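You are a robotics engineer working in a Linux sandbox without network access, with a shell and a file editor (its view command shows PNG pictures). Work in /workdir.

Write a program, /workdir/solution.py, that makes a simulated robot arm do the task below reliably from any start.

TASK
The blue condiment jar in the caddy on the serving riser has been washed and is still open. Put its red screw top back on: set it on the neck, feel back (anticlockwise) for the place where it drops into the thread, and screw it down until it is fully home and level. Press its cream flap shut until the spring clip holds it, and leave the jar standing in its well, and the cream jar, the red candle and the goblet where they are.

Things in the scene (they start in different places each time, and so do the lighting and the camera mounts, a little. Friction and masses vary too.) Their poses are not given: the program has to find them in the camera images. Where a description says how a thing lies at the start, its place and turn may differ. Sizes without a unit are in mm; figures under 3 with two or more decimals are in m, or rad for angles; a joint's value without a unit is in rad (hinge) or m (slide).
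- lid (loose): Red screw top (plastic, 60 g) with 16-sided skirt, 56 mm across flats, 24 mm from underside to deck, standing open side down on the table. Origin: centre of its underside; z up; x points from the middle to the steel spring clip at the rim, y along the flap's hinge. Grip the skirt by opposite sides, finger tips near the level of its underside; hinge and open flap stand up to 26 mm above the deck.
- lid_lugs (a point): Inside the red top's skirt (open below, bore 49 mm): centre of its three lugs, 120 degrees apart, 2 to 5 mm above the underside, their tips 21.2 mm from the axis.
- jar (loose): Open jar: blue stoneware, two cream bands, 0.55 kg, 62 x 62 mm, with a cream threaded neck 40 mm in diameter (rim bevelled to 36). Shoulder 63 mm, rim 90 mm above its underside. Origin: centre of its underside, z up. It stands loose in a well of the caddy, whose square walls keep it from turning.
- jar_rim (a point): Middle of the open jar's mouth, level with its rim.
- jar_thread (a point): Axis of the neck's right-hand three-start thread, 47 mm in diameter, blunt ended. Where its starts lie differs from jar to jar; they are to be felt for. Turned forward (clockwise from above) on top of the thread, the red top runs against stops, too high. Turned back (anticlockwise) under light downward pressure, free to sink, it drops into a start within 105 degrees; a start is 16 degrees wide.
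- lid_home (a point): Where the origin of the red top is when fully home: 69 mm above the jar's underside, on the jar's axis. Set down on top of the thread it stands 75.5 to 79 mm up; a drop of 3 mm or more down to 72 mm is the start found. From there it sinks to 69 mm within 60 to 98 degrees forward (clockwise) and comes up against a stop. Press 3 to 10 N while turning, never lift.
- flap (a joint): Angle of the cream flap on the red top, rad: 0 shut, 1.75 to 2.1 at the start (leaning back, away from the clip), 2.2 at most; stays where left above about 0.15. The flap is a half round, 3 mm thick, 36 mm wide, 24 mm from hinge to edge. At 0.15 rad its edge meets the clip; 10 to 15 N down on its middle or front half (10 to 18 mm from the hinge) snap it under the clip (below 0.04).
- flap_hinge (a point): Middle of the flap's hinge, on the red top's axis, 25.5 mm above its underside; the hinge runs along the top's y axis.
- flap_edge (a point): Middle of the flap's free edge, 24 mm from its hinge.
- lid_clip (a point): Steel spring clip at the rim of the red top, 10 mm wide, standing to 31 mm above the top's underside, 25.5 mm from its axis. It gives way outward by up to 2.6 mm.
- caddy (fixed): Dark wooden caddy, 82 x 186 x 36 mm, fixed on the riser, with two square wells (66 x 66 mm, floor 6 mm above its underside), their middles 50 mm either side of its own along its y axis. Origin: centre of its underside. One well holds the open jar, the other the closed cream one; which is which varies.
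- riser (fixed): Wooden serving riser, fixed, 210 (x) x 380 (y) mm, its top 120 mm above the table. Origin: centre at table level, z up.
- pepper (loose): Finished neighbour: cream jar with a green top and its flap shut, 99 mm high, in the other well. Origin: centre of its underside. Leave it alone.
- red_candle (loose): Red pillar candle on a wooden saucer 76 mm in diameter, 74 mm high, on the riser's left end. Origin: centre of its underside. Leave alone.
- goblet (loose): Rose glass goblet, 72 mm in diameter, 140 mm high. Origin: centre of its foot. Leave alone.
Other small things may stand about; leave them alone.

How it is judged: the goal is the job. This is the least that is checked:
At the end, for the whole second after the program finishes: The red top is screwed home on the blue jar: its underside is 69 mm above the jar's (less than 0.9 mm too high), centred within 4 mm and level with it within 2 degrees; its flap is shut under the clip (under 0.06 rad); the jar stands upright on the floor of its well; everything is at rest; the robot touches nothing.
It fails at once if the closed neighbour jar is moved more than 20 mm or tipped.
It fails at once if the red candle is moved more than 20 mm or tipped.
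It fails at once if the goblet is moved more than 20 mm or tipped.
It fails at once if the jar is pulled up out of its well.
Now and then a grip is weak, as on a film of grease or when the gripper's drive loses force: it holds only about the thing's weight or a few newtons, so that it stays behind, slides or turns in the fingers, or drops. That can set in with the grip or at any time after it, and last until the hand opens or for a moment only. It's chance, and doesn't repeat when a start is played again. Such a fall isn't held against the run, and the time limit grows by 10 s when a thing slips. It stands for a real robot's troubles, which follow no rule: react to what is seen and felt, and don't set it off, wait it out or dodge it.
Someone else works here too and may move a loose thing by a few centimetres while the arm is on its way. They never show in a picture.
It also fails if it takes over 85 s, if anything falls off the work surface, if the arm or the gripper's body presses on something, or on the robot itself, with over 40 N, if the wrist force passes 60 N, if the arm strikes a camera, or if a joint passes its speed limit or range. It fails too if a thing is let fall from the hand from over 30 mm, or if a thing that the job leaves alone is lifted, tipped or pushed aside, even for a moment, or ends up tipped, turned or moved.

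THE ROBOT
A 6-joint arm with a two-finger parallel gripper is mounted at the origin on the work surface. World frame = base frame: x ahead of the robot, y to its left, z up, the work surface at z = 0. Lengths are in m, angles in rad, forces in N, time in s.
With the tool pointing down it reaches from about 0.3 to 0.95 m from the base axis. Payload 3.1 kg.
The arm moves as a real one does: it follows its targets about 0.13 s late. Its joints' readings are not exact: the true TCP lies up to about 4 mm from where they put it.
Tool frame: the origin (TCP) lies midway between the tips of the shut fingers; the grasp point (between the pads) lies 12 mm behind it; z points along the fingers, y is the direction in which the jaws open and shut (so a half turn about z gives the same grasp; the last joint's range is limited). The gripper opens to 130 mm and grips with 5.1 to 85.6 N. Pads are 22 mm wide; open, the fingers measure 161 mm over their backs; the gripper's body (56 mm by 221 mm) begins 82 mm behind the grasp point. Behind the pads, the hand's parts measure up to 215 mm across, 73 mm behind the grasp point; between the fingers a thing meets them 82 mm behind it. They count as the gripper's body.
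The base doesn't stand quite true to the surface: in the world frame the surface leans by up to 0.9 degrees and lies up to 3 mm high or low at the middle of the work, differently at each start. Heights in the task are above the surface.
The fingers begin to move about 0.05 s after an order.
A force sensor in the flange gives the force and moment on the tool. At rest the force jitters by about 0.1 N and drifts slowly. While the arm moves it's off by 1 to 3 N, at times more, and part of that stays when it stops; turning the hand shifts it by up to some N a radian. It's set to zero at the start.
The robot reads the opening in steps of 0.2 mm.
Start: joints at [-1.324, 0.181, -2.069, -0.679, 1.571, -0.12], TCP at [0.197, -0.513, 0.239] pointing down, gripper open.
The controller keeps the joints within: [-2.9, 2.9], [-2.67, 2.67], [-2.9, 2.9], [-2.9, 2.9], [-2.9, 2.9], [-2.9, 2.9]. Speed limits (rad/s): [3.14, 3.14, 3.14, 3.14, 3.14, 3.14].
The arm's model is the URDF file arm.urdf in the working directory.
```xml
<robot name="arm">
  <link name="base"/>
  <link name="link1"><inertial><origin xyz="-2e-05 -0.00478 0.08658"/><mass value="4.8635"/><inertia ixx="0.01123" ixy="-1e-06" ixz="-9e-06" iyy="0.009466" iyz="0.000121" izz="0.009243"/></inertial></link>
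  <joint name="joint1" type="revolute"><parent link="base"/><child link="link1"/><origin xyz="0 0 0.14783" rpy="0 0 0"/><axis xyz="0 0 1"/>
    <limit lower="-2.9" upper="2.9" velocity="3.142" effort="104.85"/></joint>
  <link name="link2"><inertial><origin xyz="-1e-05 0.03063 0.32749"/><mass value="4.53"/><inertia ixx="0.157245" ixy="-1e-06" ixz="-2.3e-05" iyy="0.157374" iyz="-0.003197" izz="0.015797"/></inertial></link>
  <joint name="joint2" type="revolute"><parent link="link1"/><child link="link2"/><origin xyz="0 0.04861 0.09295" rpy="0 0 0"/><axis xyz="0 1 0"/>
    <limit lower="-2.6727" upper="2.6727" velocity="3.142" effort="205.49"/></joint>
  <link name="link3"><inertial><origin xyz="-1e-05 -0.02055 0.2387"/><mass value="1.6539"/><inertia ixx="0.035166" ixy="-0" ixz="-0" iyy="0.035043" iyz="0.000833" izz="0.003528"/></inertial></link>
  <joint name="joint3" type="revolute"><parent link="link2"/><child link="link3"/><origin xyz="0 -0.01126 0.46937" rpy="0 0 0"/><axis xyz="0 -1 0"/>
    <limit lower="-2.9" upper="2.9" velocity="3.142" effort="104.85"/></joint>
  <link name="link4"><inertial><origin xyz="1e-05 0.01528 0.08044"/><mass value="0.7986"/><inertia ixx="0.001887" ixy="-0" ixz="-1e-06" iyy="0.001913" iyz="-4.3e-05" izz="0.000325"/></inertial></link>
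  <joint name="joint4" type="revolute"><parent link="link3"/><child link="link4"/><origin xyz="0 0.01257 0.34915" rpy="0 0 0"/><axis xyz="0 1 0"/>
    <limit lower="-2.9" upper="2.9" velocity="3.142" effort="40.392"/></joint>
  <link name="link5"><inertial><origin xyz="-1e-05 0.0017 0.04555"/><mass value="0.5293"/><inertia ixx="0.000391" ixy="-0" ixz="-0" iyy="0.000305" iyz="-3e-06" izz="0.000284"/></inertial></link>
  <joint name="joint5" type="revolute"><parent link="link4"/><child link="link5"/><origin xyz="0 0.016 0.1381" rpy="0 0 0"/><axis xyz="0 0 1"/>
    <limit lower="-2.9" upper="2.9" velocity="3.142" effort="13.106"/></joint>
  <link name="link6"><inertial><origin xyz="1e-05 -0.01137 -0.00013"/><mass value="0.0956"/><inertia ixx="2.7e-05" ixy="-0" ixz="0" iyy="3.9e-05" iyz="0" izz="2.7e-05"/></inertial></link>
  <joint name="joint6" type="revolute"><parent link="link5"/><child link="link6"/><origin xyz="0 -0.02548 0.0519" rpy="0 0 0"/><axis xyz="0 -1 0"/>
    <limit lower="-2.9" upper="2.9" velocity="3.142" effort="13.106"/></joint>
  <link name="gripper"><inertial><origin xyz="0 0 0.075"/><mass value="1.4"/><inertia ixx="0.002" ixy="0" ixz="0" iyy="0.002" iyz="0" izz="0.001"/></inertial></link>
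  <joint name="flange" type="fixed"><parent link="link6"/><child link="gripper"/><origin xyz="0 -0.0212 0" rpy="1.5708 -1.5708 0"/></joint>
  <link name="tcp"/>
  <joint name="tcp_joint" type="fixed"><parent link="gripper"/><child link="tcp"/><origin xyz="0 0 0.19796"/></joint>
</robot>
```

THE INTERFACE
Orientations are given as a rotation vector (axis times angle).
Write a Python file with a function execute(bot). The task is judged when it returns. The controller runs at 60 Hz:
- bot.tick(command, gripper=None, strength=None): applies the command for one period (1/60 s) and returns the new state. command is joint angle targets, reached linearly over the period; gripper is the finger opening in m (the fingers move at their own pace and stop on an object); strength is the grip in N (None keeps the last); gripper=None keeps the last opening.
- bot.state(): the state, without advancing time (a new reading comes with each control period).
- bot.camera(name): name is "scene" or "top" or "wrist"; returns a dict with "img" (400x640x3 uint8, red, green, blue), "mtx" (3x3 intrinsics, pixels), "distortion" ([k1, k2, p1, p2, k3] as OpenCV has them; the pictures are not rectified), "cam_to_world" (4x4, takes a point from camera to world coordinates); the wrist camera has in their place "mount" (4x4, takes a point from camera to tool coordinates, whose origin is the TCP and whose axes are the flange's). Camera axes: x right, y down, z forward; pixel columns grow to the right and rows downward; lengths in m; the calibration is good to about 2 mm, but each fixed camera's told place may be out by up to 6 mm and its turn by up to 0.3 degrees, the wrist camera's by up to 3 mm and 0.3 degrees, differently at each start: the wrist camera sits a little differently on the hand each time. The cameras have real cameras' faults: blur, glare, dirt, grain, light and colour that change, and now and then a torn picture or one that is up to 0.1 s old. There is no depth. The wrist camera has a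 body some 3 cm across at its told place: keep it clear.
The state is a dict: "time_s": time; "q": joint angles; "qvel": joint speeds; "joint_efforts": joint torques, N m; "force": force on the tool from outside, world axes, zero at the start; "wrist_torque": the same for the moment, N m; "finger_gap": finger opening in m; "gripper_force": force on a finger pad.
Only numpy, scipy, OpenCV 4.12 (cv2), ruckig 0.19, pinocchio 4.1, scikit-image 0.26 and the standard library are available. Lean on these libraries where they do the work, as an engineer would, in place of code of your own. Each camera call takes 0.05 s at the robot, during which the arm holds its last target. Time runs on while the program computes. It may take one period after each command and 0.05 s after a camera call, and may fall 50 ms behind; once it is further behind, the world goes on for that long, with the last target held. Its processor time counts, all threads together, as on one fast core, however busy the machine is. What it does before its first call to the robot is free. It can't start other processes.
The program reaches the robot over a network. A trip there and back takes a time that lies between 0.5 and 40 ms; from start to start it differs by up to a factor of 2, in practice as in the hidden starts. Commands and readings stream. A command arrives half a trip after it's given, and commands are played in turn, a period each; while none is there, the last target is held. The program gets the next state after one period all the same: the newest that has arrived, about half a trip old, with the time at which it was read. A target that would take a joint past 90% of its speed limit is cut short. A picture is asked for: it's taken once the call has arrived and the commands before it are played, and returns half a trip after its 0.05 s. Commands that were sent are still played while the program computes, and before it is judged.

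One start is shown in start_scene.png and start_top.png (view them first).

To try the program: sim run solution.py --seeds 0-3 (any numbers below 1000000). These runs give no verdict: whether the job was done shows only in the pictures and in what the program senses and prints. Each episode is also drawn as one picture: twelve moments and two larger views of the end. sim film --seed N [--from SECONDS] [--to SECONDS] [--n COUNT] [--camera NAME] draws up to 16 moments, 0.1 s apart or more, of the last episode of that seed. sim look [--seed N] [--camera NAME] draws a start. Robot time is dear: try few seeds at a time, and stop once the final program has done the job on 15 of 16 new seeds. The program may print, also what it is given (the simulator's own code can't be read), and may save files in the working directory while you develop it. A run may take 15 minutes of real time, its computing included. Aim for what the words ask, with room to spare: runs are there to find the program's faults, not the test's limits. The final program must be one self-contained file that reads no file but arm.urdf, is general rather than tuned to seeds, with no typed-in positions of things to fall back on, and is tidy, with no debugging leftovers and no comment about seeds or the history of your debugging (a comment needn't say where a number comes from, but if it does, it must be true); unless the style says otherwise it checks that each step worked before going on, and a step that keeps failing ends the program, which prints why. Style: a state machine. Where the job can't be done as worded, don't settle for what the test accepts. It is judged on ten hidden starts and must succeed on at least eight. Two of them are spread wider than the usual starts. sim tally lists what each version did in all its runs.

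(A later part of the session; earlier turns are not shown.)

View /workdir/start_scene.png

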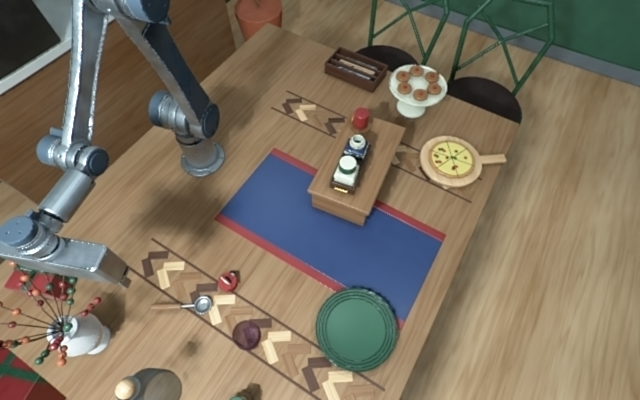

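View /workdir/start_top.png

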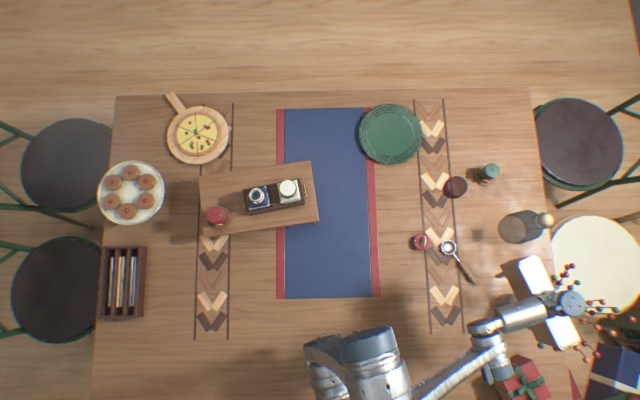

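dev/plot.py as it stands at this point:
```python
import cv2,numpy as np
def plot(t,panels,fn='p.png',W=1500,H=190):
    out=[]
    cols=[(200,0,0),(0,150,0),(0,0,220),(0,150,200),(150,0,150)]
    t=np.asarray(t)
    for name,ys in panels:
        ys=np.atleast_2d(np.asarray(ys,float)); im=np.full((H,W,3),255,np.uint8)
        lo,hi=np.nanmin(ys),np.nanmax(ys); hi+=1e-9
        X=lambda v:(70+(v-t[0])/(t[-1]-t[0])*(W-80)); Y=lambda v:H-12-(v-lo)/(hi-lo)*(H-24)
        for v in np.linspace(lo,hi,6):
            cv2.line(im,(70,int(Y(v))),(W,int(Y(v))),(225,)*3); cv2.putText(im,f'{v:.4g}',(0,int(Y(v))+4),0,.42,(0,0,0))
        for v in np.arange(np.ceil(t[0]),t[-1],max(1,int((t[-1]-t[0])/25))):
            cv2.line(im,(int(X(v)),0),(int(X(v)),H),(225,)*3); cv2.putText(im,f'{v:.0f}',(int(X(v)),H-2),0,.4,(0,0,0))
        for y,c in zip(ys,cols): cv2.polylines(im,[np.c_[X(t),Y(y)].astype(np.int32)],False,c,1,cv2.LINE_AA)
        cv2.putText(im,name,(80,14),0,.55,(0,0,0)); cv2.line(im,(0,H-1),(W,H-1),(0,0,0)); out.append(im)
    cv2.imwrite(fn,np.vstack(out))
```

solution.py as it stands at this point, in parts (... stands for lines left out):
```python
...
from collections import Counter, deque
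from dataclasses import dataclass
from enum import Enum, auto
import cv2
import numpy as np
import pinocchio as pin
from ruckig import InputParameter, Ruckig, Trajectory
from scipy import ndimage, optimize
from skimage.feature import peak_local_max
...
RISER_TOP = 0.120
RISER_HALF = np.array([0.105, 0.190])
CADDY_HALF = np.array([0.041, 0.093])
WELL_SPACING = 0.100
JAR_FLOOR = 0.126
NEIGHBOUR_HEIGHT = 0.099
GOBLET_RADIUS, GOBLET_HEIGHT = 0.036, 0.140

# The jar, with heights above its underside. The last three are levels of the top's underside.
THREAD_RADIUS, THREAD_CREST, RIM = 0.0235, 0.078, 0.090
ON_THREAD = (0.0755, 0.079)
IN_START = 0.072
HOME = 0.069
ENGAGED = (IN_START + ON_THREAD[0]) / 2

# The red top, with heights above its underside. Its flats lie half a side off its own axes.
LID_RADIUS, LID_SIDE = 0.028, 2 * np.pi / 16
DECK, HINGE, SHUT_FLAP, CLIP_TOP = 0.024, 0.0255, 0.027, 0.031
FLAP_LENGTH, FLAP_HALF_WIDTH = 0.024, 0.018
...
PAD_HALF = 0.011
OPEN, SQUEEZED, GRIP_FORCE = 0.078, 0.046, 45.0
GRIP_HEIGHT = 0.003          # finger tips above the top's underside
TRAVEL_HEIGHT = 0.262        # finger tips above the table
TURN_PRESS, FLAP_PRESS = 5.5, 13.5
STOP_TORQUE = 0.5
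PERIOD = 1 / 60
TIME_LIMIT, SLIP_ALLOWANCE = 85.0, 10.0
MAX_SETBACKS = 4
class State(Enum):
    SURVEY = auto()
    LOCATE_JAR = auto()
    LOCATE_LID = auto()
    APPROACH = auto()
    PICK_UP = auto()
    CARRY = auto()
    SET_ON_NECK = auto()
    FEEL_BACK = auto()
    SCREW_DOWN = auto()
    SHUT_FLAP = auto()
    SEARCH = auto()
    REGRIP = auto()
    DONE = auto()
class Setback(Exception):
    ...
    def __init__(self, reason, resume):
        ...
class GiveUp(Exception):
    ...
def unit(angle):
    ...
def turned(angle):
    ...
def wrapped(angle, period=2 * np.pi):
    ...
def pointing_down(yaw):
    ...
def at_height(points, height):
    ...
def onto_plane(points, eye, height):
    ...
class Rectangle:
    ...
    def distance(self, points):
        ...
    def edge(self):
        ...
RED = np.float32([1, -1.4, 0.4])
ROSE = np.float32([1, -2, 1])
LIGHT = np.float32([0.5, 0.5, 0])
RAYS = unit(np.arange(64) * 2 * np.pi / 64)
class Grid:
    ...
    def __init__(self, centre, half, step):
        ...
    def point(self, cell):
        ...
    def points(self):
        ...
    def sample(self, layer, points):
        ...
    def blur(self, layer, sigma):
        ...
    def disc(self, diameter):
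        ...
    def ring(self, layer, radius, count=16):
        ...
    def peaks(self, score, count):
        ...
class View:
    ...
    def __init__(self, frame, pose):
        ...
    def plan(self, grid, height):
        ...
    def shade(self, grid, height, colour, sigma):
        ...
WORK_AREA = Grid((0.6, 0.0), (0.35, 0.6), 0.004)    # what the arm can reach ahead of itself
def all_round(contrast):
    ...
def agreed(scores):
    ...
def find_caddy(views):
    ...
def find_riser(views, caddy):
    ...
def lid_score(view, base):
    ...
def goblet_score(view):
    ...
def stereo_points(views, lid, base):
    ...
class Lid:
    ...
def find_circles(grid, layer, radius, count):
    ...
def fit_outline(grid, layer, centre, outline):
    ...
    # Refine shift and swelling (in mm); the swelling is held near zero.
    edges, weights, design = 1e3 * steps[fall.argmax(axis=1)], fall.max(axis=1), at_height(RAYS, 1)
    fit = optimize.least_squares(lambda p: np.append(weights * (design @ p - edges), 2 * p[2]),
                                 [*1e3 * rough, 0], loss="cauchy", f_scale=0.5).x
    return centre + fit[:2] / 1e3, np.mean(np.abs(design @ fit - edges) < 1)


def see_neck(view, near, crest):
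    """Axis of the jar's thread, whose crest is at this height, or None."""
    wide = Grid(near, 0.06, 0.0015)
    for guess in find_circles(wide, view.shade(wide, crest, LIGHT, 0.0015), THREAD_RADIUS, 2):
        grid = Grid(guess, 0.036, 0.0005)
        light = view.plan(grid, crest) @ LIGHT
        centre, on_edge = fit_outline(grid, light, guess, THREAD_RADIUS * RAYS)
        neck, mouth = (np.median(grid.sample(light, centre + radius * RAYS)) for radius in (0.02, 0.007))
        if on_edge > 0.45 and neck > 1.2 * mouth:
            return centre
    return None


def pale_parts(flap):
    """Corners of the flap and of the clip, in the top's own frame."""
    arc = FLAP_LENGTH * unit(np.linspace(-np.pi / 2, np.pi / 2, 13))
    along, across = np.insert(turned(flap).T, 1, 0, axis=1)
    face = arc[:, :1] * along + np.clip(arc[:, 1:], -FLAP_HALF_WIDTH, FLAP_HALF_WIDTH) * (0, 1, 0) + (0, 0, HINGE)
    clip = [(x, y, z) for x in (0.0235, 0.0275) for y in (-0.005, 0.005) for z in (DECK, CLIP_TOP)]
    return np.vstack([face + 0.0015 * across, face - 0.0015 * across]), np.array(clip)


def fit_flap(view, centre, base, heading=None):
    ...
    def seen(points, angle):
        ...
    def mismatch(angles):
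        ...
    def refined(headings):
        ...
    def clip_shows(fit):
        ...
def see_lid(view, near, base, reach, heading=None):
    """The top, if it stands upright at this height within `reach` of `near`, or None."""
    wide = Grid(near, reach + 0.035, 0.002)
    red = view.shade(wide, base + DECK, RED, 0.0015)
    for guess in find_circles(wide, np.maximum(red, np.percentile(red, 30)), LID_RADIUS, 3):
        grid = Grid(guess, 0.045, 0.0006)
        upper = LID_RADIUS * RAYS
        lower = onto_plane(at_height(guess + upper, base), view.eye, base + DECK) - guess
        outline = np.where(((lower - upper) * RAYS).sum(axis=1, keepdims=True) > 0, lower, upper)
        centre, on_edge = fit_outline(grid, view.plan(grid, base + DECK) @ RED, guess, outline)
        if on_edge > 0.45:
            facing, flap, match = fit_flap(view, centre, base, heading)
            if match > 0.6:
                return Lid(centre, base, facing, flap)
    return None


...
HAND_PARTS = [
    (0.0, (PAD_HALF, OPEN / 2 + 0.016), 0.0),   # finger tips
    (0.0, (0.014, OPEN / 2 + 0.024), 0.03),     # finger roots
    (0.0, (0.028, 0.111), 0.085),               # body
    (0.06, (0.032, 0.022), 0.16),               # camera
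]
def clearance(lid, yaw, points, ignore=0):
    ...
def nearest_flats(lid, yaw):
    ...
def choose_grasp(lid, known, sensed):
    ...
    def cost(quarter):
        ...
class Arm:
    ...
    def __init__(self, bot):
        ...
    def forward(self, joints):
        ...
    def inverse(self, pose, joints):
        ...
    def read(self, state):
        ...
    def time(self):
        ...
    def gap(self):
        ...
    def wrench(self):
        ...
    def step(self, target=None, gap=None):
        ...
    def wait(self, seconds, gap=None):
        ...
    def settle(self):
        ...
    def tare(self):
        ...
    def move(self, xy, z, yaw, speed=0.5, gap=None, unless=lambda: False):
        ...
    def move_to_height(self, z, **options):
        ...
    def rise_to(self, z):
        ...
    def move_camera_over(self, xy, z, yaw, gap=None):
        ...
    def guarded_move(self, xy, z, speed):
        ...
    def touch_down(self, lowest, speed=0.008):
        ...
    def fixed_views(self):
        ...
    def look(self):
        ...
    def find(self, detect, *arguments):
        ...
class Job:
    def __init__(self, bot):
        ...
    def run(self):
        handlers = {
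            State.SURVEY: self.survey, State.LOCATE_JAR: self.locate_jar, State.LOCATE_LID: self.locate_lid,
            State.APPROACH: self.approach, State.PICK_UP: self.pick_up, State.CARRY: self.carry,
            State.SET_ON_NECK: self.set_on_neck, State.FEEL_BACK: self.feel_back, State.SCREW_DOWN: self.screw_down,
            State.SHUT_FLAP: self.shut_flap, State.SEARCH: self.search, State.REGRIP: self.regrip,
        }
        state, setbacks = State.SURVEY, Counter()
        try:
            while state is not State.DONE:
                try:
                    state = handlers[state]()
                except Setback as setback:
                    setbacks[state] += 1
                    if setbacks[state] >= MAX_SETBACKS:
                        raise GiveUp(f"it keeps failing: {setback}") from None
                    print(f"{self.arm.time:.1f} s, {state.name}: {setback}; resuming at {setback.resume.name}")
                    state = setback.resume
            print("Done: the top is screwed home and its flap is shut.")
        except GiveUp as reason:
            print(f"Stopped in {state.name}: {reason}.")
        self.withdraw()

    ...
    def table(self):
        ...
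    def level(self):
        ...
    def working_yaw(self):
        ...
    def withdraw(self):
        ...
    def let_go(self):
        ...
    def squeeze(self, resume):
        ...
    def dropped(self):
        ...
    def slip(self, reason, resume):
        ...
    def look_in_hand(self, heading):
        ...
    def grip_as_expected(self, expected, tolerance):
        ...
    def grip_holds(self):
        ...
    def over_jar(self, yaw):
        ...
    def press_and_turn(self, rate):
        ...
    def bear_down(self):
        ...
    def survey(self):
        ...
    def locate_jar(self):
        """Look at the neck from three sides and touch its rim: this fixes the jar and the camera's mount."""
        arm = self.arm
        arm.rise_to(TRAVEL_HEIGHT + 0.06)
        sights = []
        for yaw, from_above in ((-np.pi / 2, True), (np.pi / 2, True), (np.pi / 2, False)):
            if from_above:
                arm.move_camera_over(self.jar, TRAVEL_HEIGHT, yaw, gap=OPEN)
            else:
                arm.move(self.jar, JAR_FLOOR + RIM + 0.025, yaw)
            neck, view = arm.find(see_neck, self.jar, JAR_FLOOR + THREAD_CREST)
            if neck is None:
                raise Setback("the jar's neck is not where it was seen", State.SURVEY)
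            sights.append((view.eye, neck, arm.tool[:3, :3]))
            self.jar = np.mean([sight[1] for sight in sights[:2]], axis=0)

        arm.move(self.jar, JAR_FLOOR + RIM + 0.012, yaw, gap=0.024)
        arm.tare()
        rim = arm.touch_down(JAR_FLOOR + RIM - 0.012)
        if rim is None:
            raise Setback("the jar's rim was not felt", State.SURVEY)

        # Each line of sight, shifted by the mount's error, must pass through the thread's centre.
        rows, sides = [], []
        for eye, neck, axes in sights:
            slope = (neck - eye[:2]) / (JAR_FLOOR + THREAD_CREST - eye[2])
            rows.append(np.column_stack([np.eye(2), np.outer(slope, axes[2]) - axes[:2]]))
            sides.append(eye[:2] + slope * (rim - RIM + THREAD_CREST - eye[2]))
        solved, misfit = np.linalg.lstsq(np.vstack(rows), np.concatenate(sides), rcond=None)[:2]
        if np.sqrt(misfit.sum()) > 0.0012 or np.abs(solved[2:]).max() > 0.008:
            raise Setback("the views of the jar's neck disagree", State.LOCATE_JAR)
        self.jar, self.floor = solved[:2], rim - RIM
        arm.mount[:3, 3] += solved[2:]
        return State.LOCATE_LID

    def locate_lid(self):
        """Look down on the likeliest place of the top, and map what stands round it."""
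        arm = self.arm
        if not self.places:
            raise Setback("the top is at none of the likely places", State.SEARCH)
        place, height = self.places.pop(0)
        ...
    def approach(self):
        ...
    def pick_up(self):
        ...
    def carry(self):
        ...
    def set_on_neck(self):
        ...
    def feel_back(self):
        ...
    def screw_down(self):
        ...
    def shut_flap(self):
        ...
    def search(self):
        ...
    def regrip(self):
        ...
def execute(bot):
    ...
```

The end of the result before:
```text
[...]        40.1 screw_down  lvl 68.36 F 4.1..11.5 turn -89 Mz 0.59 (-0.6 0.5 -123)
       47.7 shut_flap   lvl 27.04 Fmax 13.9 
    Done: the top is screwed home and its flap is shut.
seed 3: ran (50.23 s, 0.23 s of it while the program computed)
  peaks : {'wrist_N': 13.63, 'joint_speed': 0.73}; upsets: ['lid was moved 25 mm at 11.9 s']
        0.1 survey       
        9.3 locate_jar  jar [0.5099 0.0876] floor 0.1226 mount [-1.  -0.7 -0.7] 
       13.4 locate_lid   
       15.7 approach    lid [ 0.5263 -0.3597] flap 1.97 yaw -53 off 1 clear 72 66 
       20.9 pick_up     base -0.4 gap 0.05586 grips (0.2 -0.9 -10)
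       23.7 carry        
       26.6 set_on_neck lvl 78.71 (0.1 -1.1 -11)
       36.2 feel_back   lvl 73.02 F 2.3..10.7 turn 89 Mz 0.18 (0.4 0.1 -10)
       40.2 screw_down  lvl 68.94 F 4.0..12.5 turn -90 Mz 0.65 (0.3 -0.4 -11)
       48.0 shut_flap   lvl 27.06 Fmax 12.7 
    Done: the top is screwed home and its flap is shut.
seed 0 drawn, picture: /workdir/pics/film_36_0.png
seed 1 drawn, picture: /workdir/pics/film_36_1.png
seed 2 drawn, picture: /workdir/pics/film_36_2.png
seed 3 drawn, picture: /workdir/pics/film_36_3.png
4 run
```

```bash
cd /workdir; cat > dev/tr.py <<'E'
import pickle,sys,cv2,numpy as np
sys.path.insert(0,'dev')
from plot import plot
out=[]
tags=sys.argv[2].split(',') if len(sys.argv)>2 else ('set_on_neck','feel_back','screw_down')
for s in sys.argv[1].split(','):
    log,pics,_=pickle.load(open(f'data/s{s}.pkl','rb'))
    i=[k for k,l in enumerate(log) if l['tag'] in tags]; L=log[i[0]:i[-1]]
    g=lambda k:np.array([l[k] for l in L])
    t=g('time_s');P=g('pose');c=g('cmd');Z=g('zero');fl=g('floor')+.003
    pn=[(f'{s} F',(g('force')-Z[:,:3]).T),('Mz',g('wrist_torque').T[2]-Z[:,5]),('lvl',np.clip([P[:,2]-fl,c[:,2]-fl],-1,min(c[:,2]-fl)+.014)*1e3),('yaw',np.degrees([P[:,3],c[:,3]]))]
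    if len(sys.argv)>3: pn+=[('gap',np.clip(g('finger_gap')*1e3,52,60)),('grip',g('gripper_force'))]
    plot(t,pn,'p.png',H=140); out.append(cv2.imread('p.png'))
cv2.imwrite('p.png',np.vstack(out))
E
python3 dev/tr.py 0,2,3
cat > dev/neck.py <<'E'
import sys,pickle; sys.path.insert(0,'.')
from solution import *
import solution as S
np.set_printoptions(precision=2,suppress=True)
ims=[]
for s in sys.argv[1].split(','):
    log,pics,inf=pickle.load(open(f'data/s{s}.pkl','rb'))
    P=[p for p in pics if p['tag']=='locate_jar'][:3]; row=[]; res=[]
    for p in P:
        v=View(p,p['T']@p['M']); c=see_neck(v,inf['jar'],.204); res.append((c-inf['jar'])*1e3)
        g=Grid(c,.036,.0003); im=(v.plan(g,.204)-12).astype(np.uint8); cv2.circle(im,(120,120),78,(255,0,0)); row.append(im)
    print(s,*res,'lateral misfit %.2f'%(res[2][0]-res[1][0])); ims.append(np.hstack(row))
if len(ims)%2: ims.append(ims[0]*0)
cv2.imwrite('m.png',np.vstack([np.hstack(ims[i:i+2]) for i in range(0,len(ims),2)])[...,::-1])
E
python3 dev/neck.py 0,1,2,3
```

View /workdir/p.png

View /workdir/m.png

```text
0 [-1.35  0.86] [ 1.53 -0.82] [ 1.13 -0.97] lateral misfit -0.40
1 [2.51 0.43] [ 0.29 -0.27] [0.01 0.87] lateral misfit -0.28
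2 [-1.71  0.01] [ 2.16 -0.06] [1.34 1.44] lateral misfit -0.82
3 [-0.63 -1.12] [0.85 0.97] [0.32 2.43] lateral misfit -0.53
```

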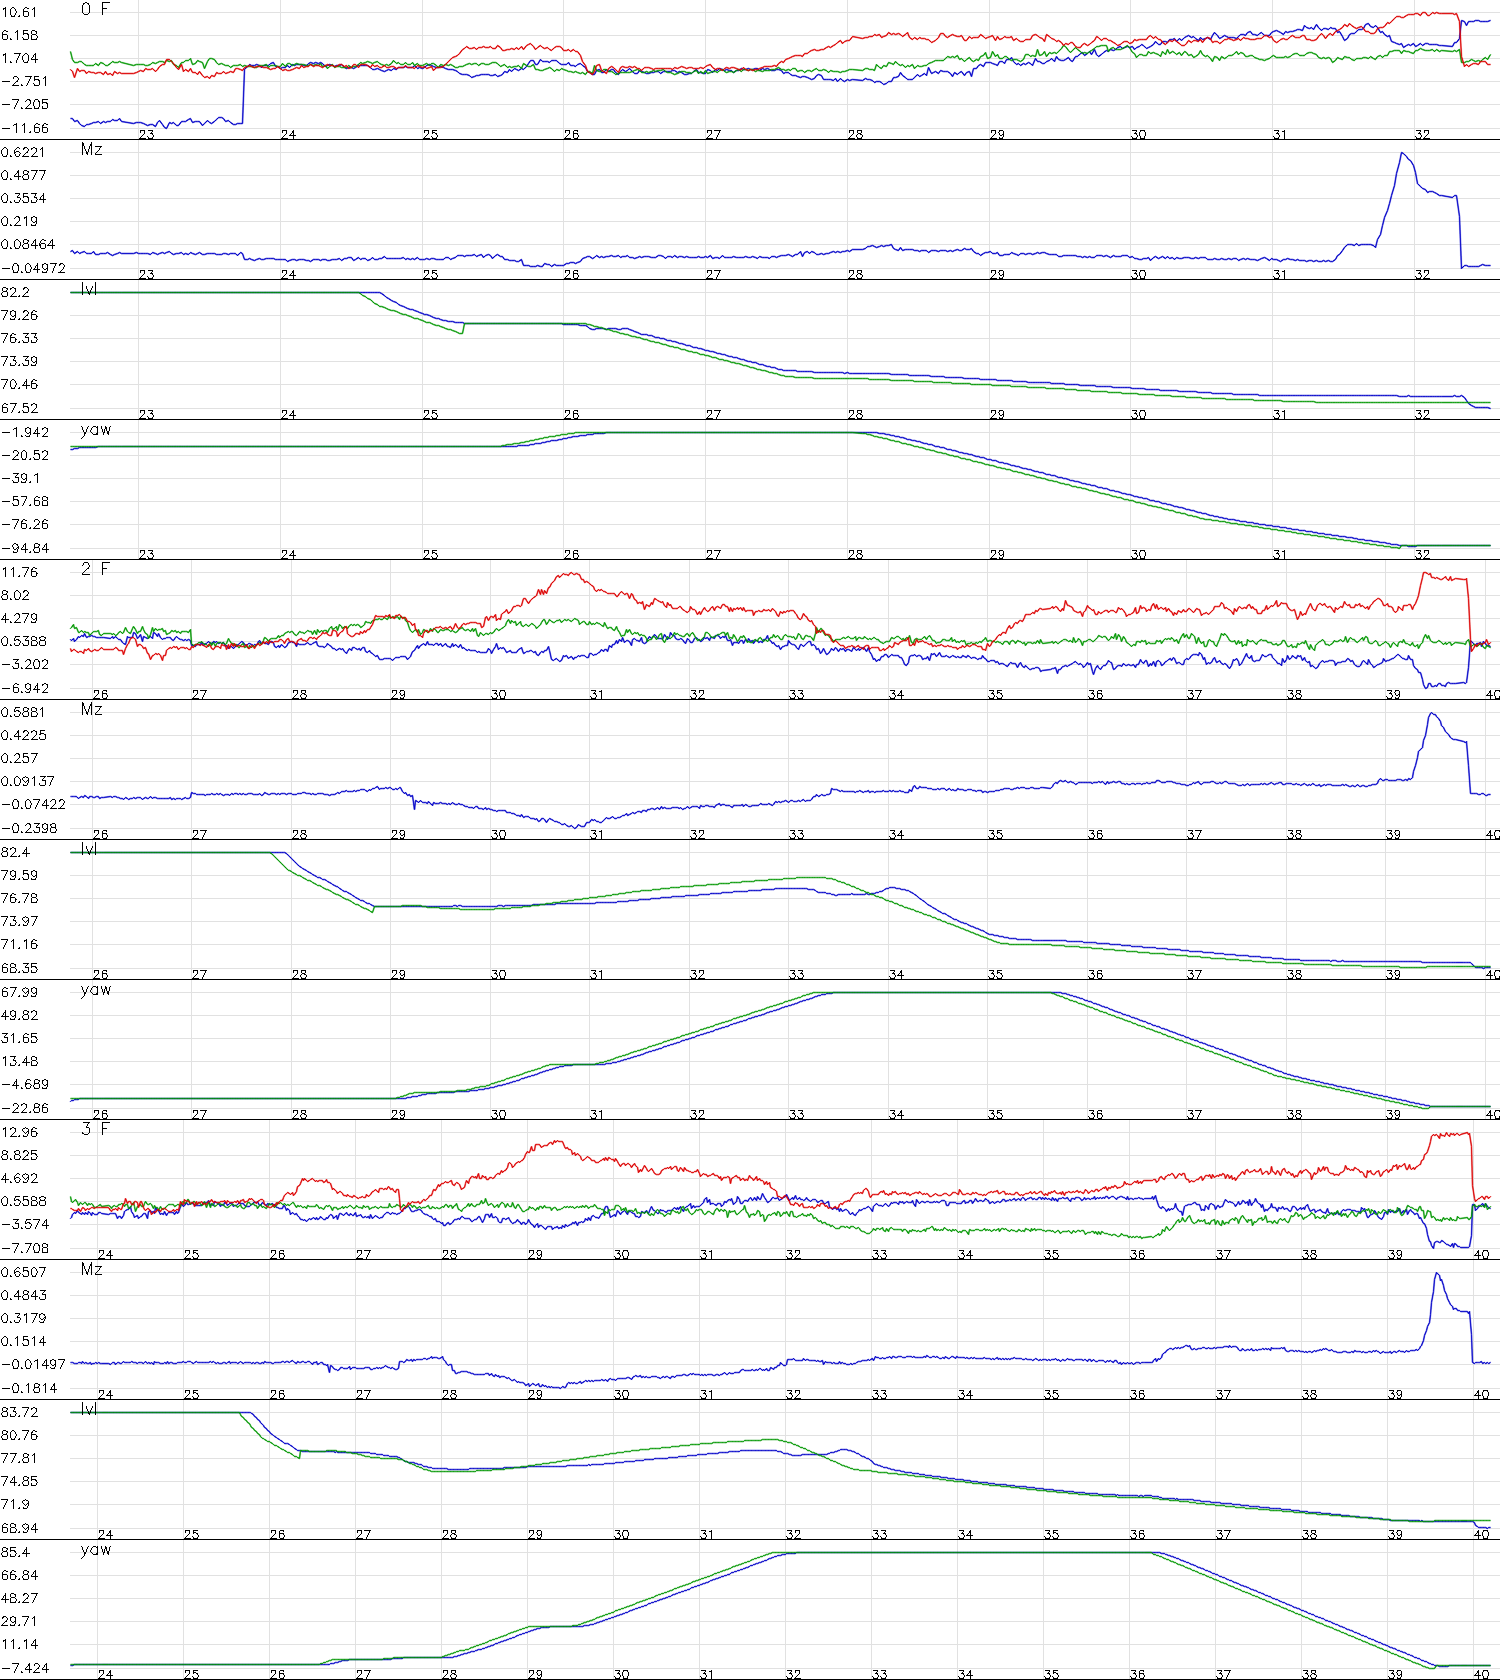

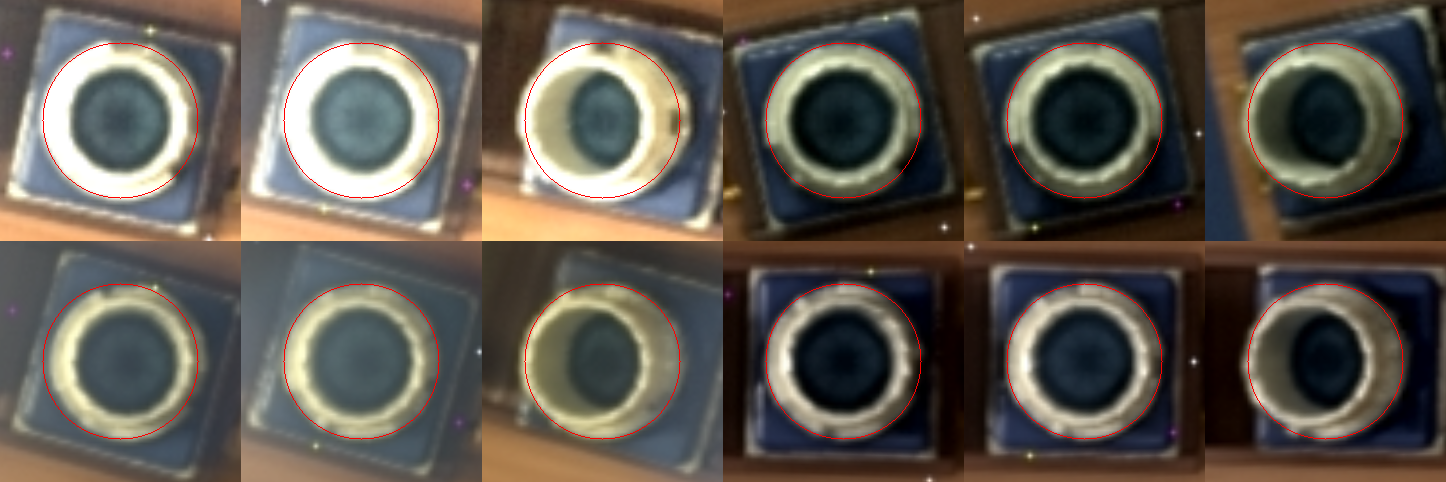

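```bash
cd /workdir; python3 - <<'E'
s=open('solution.py').read()
a=s.index("def see_neck"); b=s.index("def pale_parts")
s=s[:a]+'''def tube_outline(view, centre, radius, heights, height, pick):
    """Outline of an upright tube on the plane at `height`: `pick` is argmax for its outside, argmin for its bore."""
    ends = np.array([onto_plane(at_height(centre + radius * RAYS, end), view.eye, height) - centre for end in heights])
    return ends[pick((ends * RAYS).sum(axis=-1), axis=0), np.arange(len(RAYS))]


def see_neck(view, near, floor):
    """Axis of the jar, from the dark that shows through its neck, or None."""
    height = floor + MID_NECK
    wide = Grid(near, 0.06, 0.0015)
    for guess in find_circles(wide, -view.shade(wide, height, LIGHT, 0.0015), MOUTH_RADIUS - 0.002, 3):
        grid = Grid(guess, 0.03, 0.0005)
        light = np.sqrt(view.plan(grid, height)[..., 0])
        outline = tube_outline(view, guess, MOUTH_RADIUS, (floor + SHOULDER, floor + RIM), height, np.argmin)
        centre, on_edge = fit_outline(grid, -light, guess, outline)
        neck, mouth = (np.median(grid.sample(light, centre + radius * RAYS)) for radius in (0.019, 0.007))
        if on_edge > 0.45 and neck > 1.1 * mouth:
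            return centre
    return None


'''+s[b:]
s=s.replace('''        upper = LID_RADIUS * RAYS
        lower = onto_plane(at_height(guess + upper, base), view.eye, base + DECK) - guess
        outline = np.where(((lower - upper) * RAYS).sum(axis=1, keepdims=True) > 0, lower, upper)
''','''        outline = tube_outline(view, guess, LID_RADIUS, (base, base + DECK), base + DECK, np.argmax)
''')
s=s.replace("THREAD_RADIUS, THREAD_CREST, RIM = 0.0235, 0.078, 0.090\n","MOUTH_RADIUS, SHOULDER, RIM = 0.016, 0.063, 0.090\nMID_NECK = (SHOULDER + RIM) / 2\n")
s=s.replace("arm.find(see_neck, self.jar, JAR_FLOOR + THREAD_CREST)","arm.find(see_neck, self.jar, JAR_FLOOR)").replace("THREAD_CREST","MID_NECK").replace("through the thread's centre","through the middle of the neck")
open('solution.py','w').write(s)
E
cat > dev/neck.py <<'E'
import sys,pickle; sys.path.insert(0,'.')
from solution import *
import solution as S
np.set_printoptions(precision=2,suppress=True)
ims=[]
fo=S.fit_outline; last={}
def f2(*a):
    r=fo(*a); last['o']=r[0]+a[3]; last['s']=r[1]; return r
S.fit_outline=f2
for s in sys.argv[1].split(','):
    log,pics,inf=pickle.load(open(f'data/s{s}.pkl','rb'))
    P=[p for p in pics if p['tag']=='locate_jar'][:3]; row=[]; res=[];A=[];b=[];sh=[]
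    for p in P:
        v=View(p,p['T']@p['M']); c=see_neck(v,inf['jar'],.126); res.append((c-inf['jar'])*1e3); sh.append(last['s'])
        g=Grid(c,.036,.0003); im=(v.plan(g,.126+MID_NECK)-12).astype(np.uint8); row.append(im)
        for q in last['o']: cv2.circle(im,tuple(int(round(x)) for x in((q-g.corner)/g.step)[::-1]),0,(255,0,0))
        sl=(c-v.eye[:2])/(.126+MID_NECK-v.eye[2]); R=p['T'][:3,:3]; A.append(np.c_[np.eye(2),np.outer(sl,R[2])-R[:2]]); b.append(v.eye[:2]+sl*(inf['floor']+MID_NECK-v.eye[2]))
    x,m=np.linalg.lstsq(np.vstack(A),np.concatenate(b),rcond=None)[:2]
    print(s,'share',np.array(sh),'jar vs old',(x[:2]-inf['jar'])*1e3,'mount',x[2:]*1e3,'misfit',np.sqrt(m)*1e3,end=' '); ims.append(np.hstack(row))
    M=np.array(P[0]['mount']); M[:3,3]+=x[2:]
    T=[p for p in pics if p['tag']=='locate_lid']; G=[p for p in pics if p['tag']=='pick_up']
    if G:
        base=G[0]['T'][2,3]-.003
        o=see_lid(View(G[0],G[0]['T']@M),G[0]['T'][:2,3],base,.02); t=see_lid(View(T[-1],T[-1]['T']@M),o.centre,base,.05)
        print('oblique-topdown in tool',(o.centre-t.centre)@G[0]['T'][:2,:2]*1e3,end='')
    print()
if len(ims)%2: ims.append(ims[0]*0)
cv2.imwrite('m.png',np.vstack([np.hstack(ims[i:i+2]) for i in range(0,len(ims),2)])[...,::-1])
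E
python3 dev/neck.py 0,1,2,3
```

View /workdir/m.png

```text
0 share [1.   1.   0.91] jar vs old [-0.14  0.21] mount [ 0.95 -1.43  1.73] misfit [0.23] oblique-topdown in tool [ 1.6  -0.32]
1 share [1.   1.   0.84] jar vs old [ 1.07 -0.07] mount [ 0.27  1.34 -0.44] misfit [0.38] 
2 share [0.98 1.   0.52] jar vs old [0.12 0.58] mount [ 1.29 -1.71 13.5 ] misfit [0.48] oblique-topdown in tool [ 11.55 -21.03]
3 share [0.95 0.98 0.94] jar vs old [-0.06 -0.08] mount [-0.92 -0.68  1.67] misfit [0.42] oblique-topdown in tool [-0.35  1.27]
```

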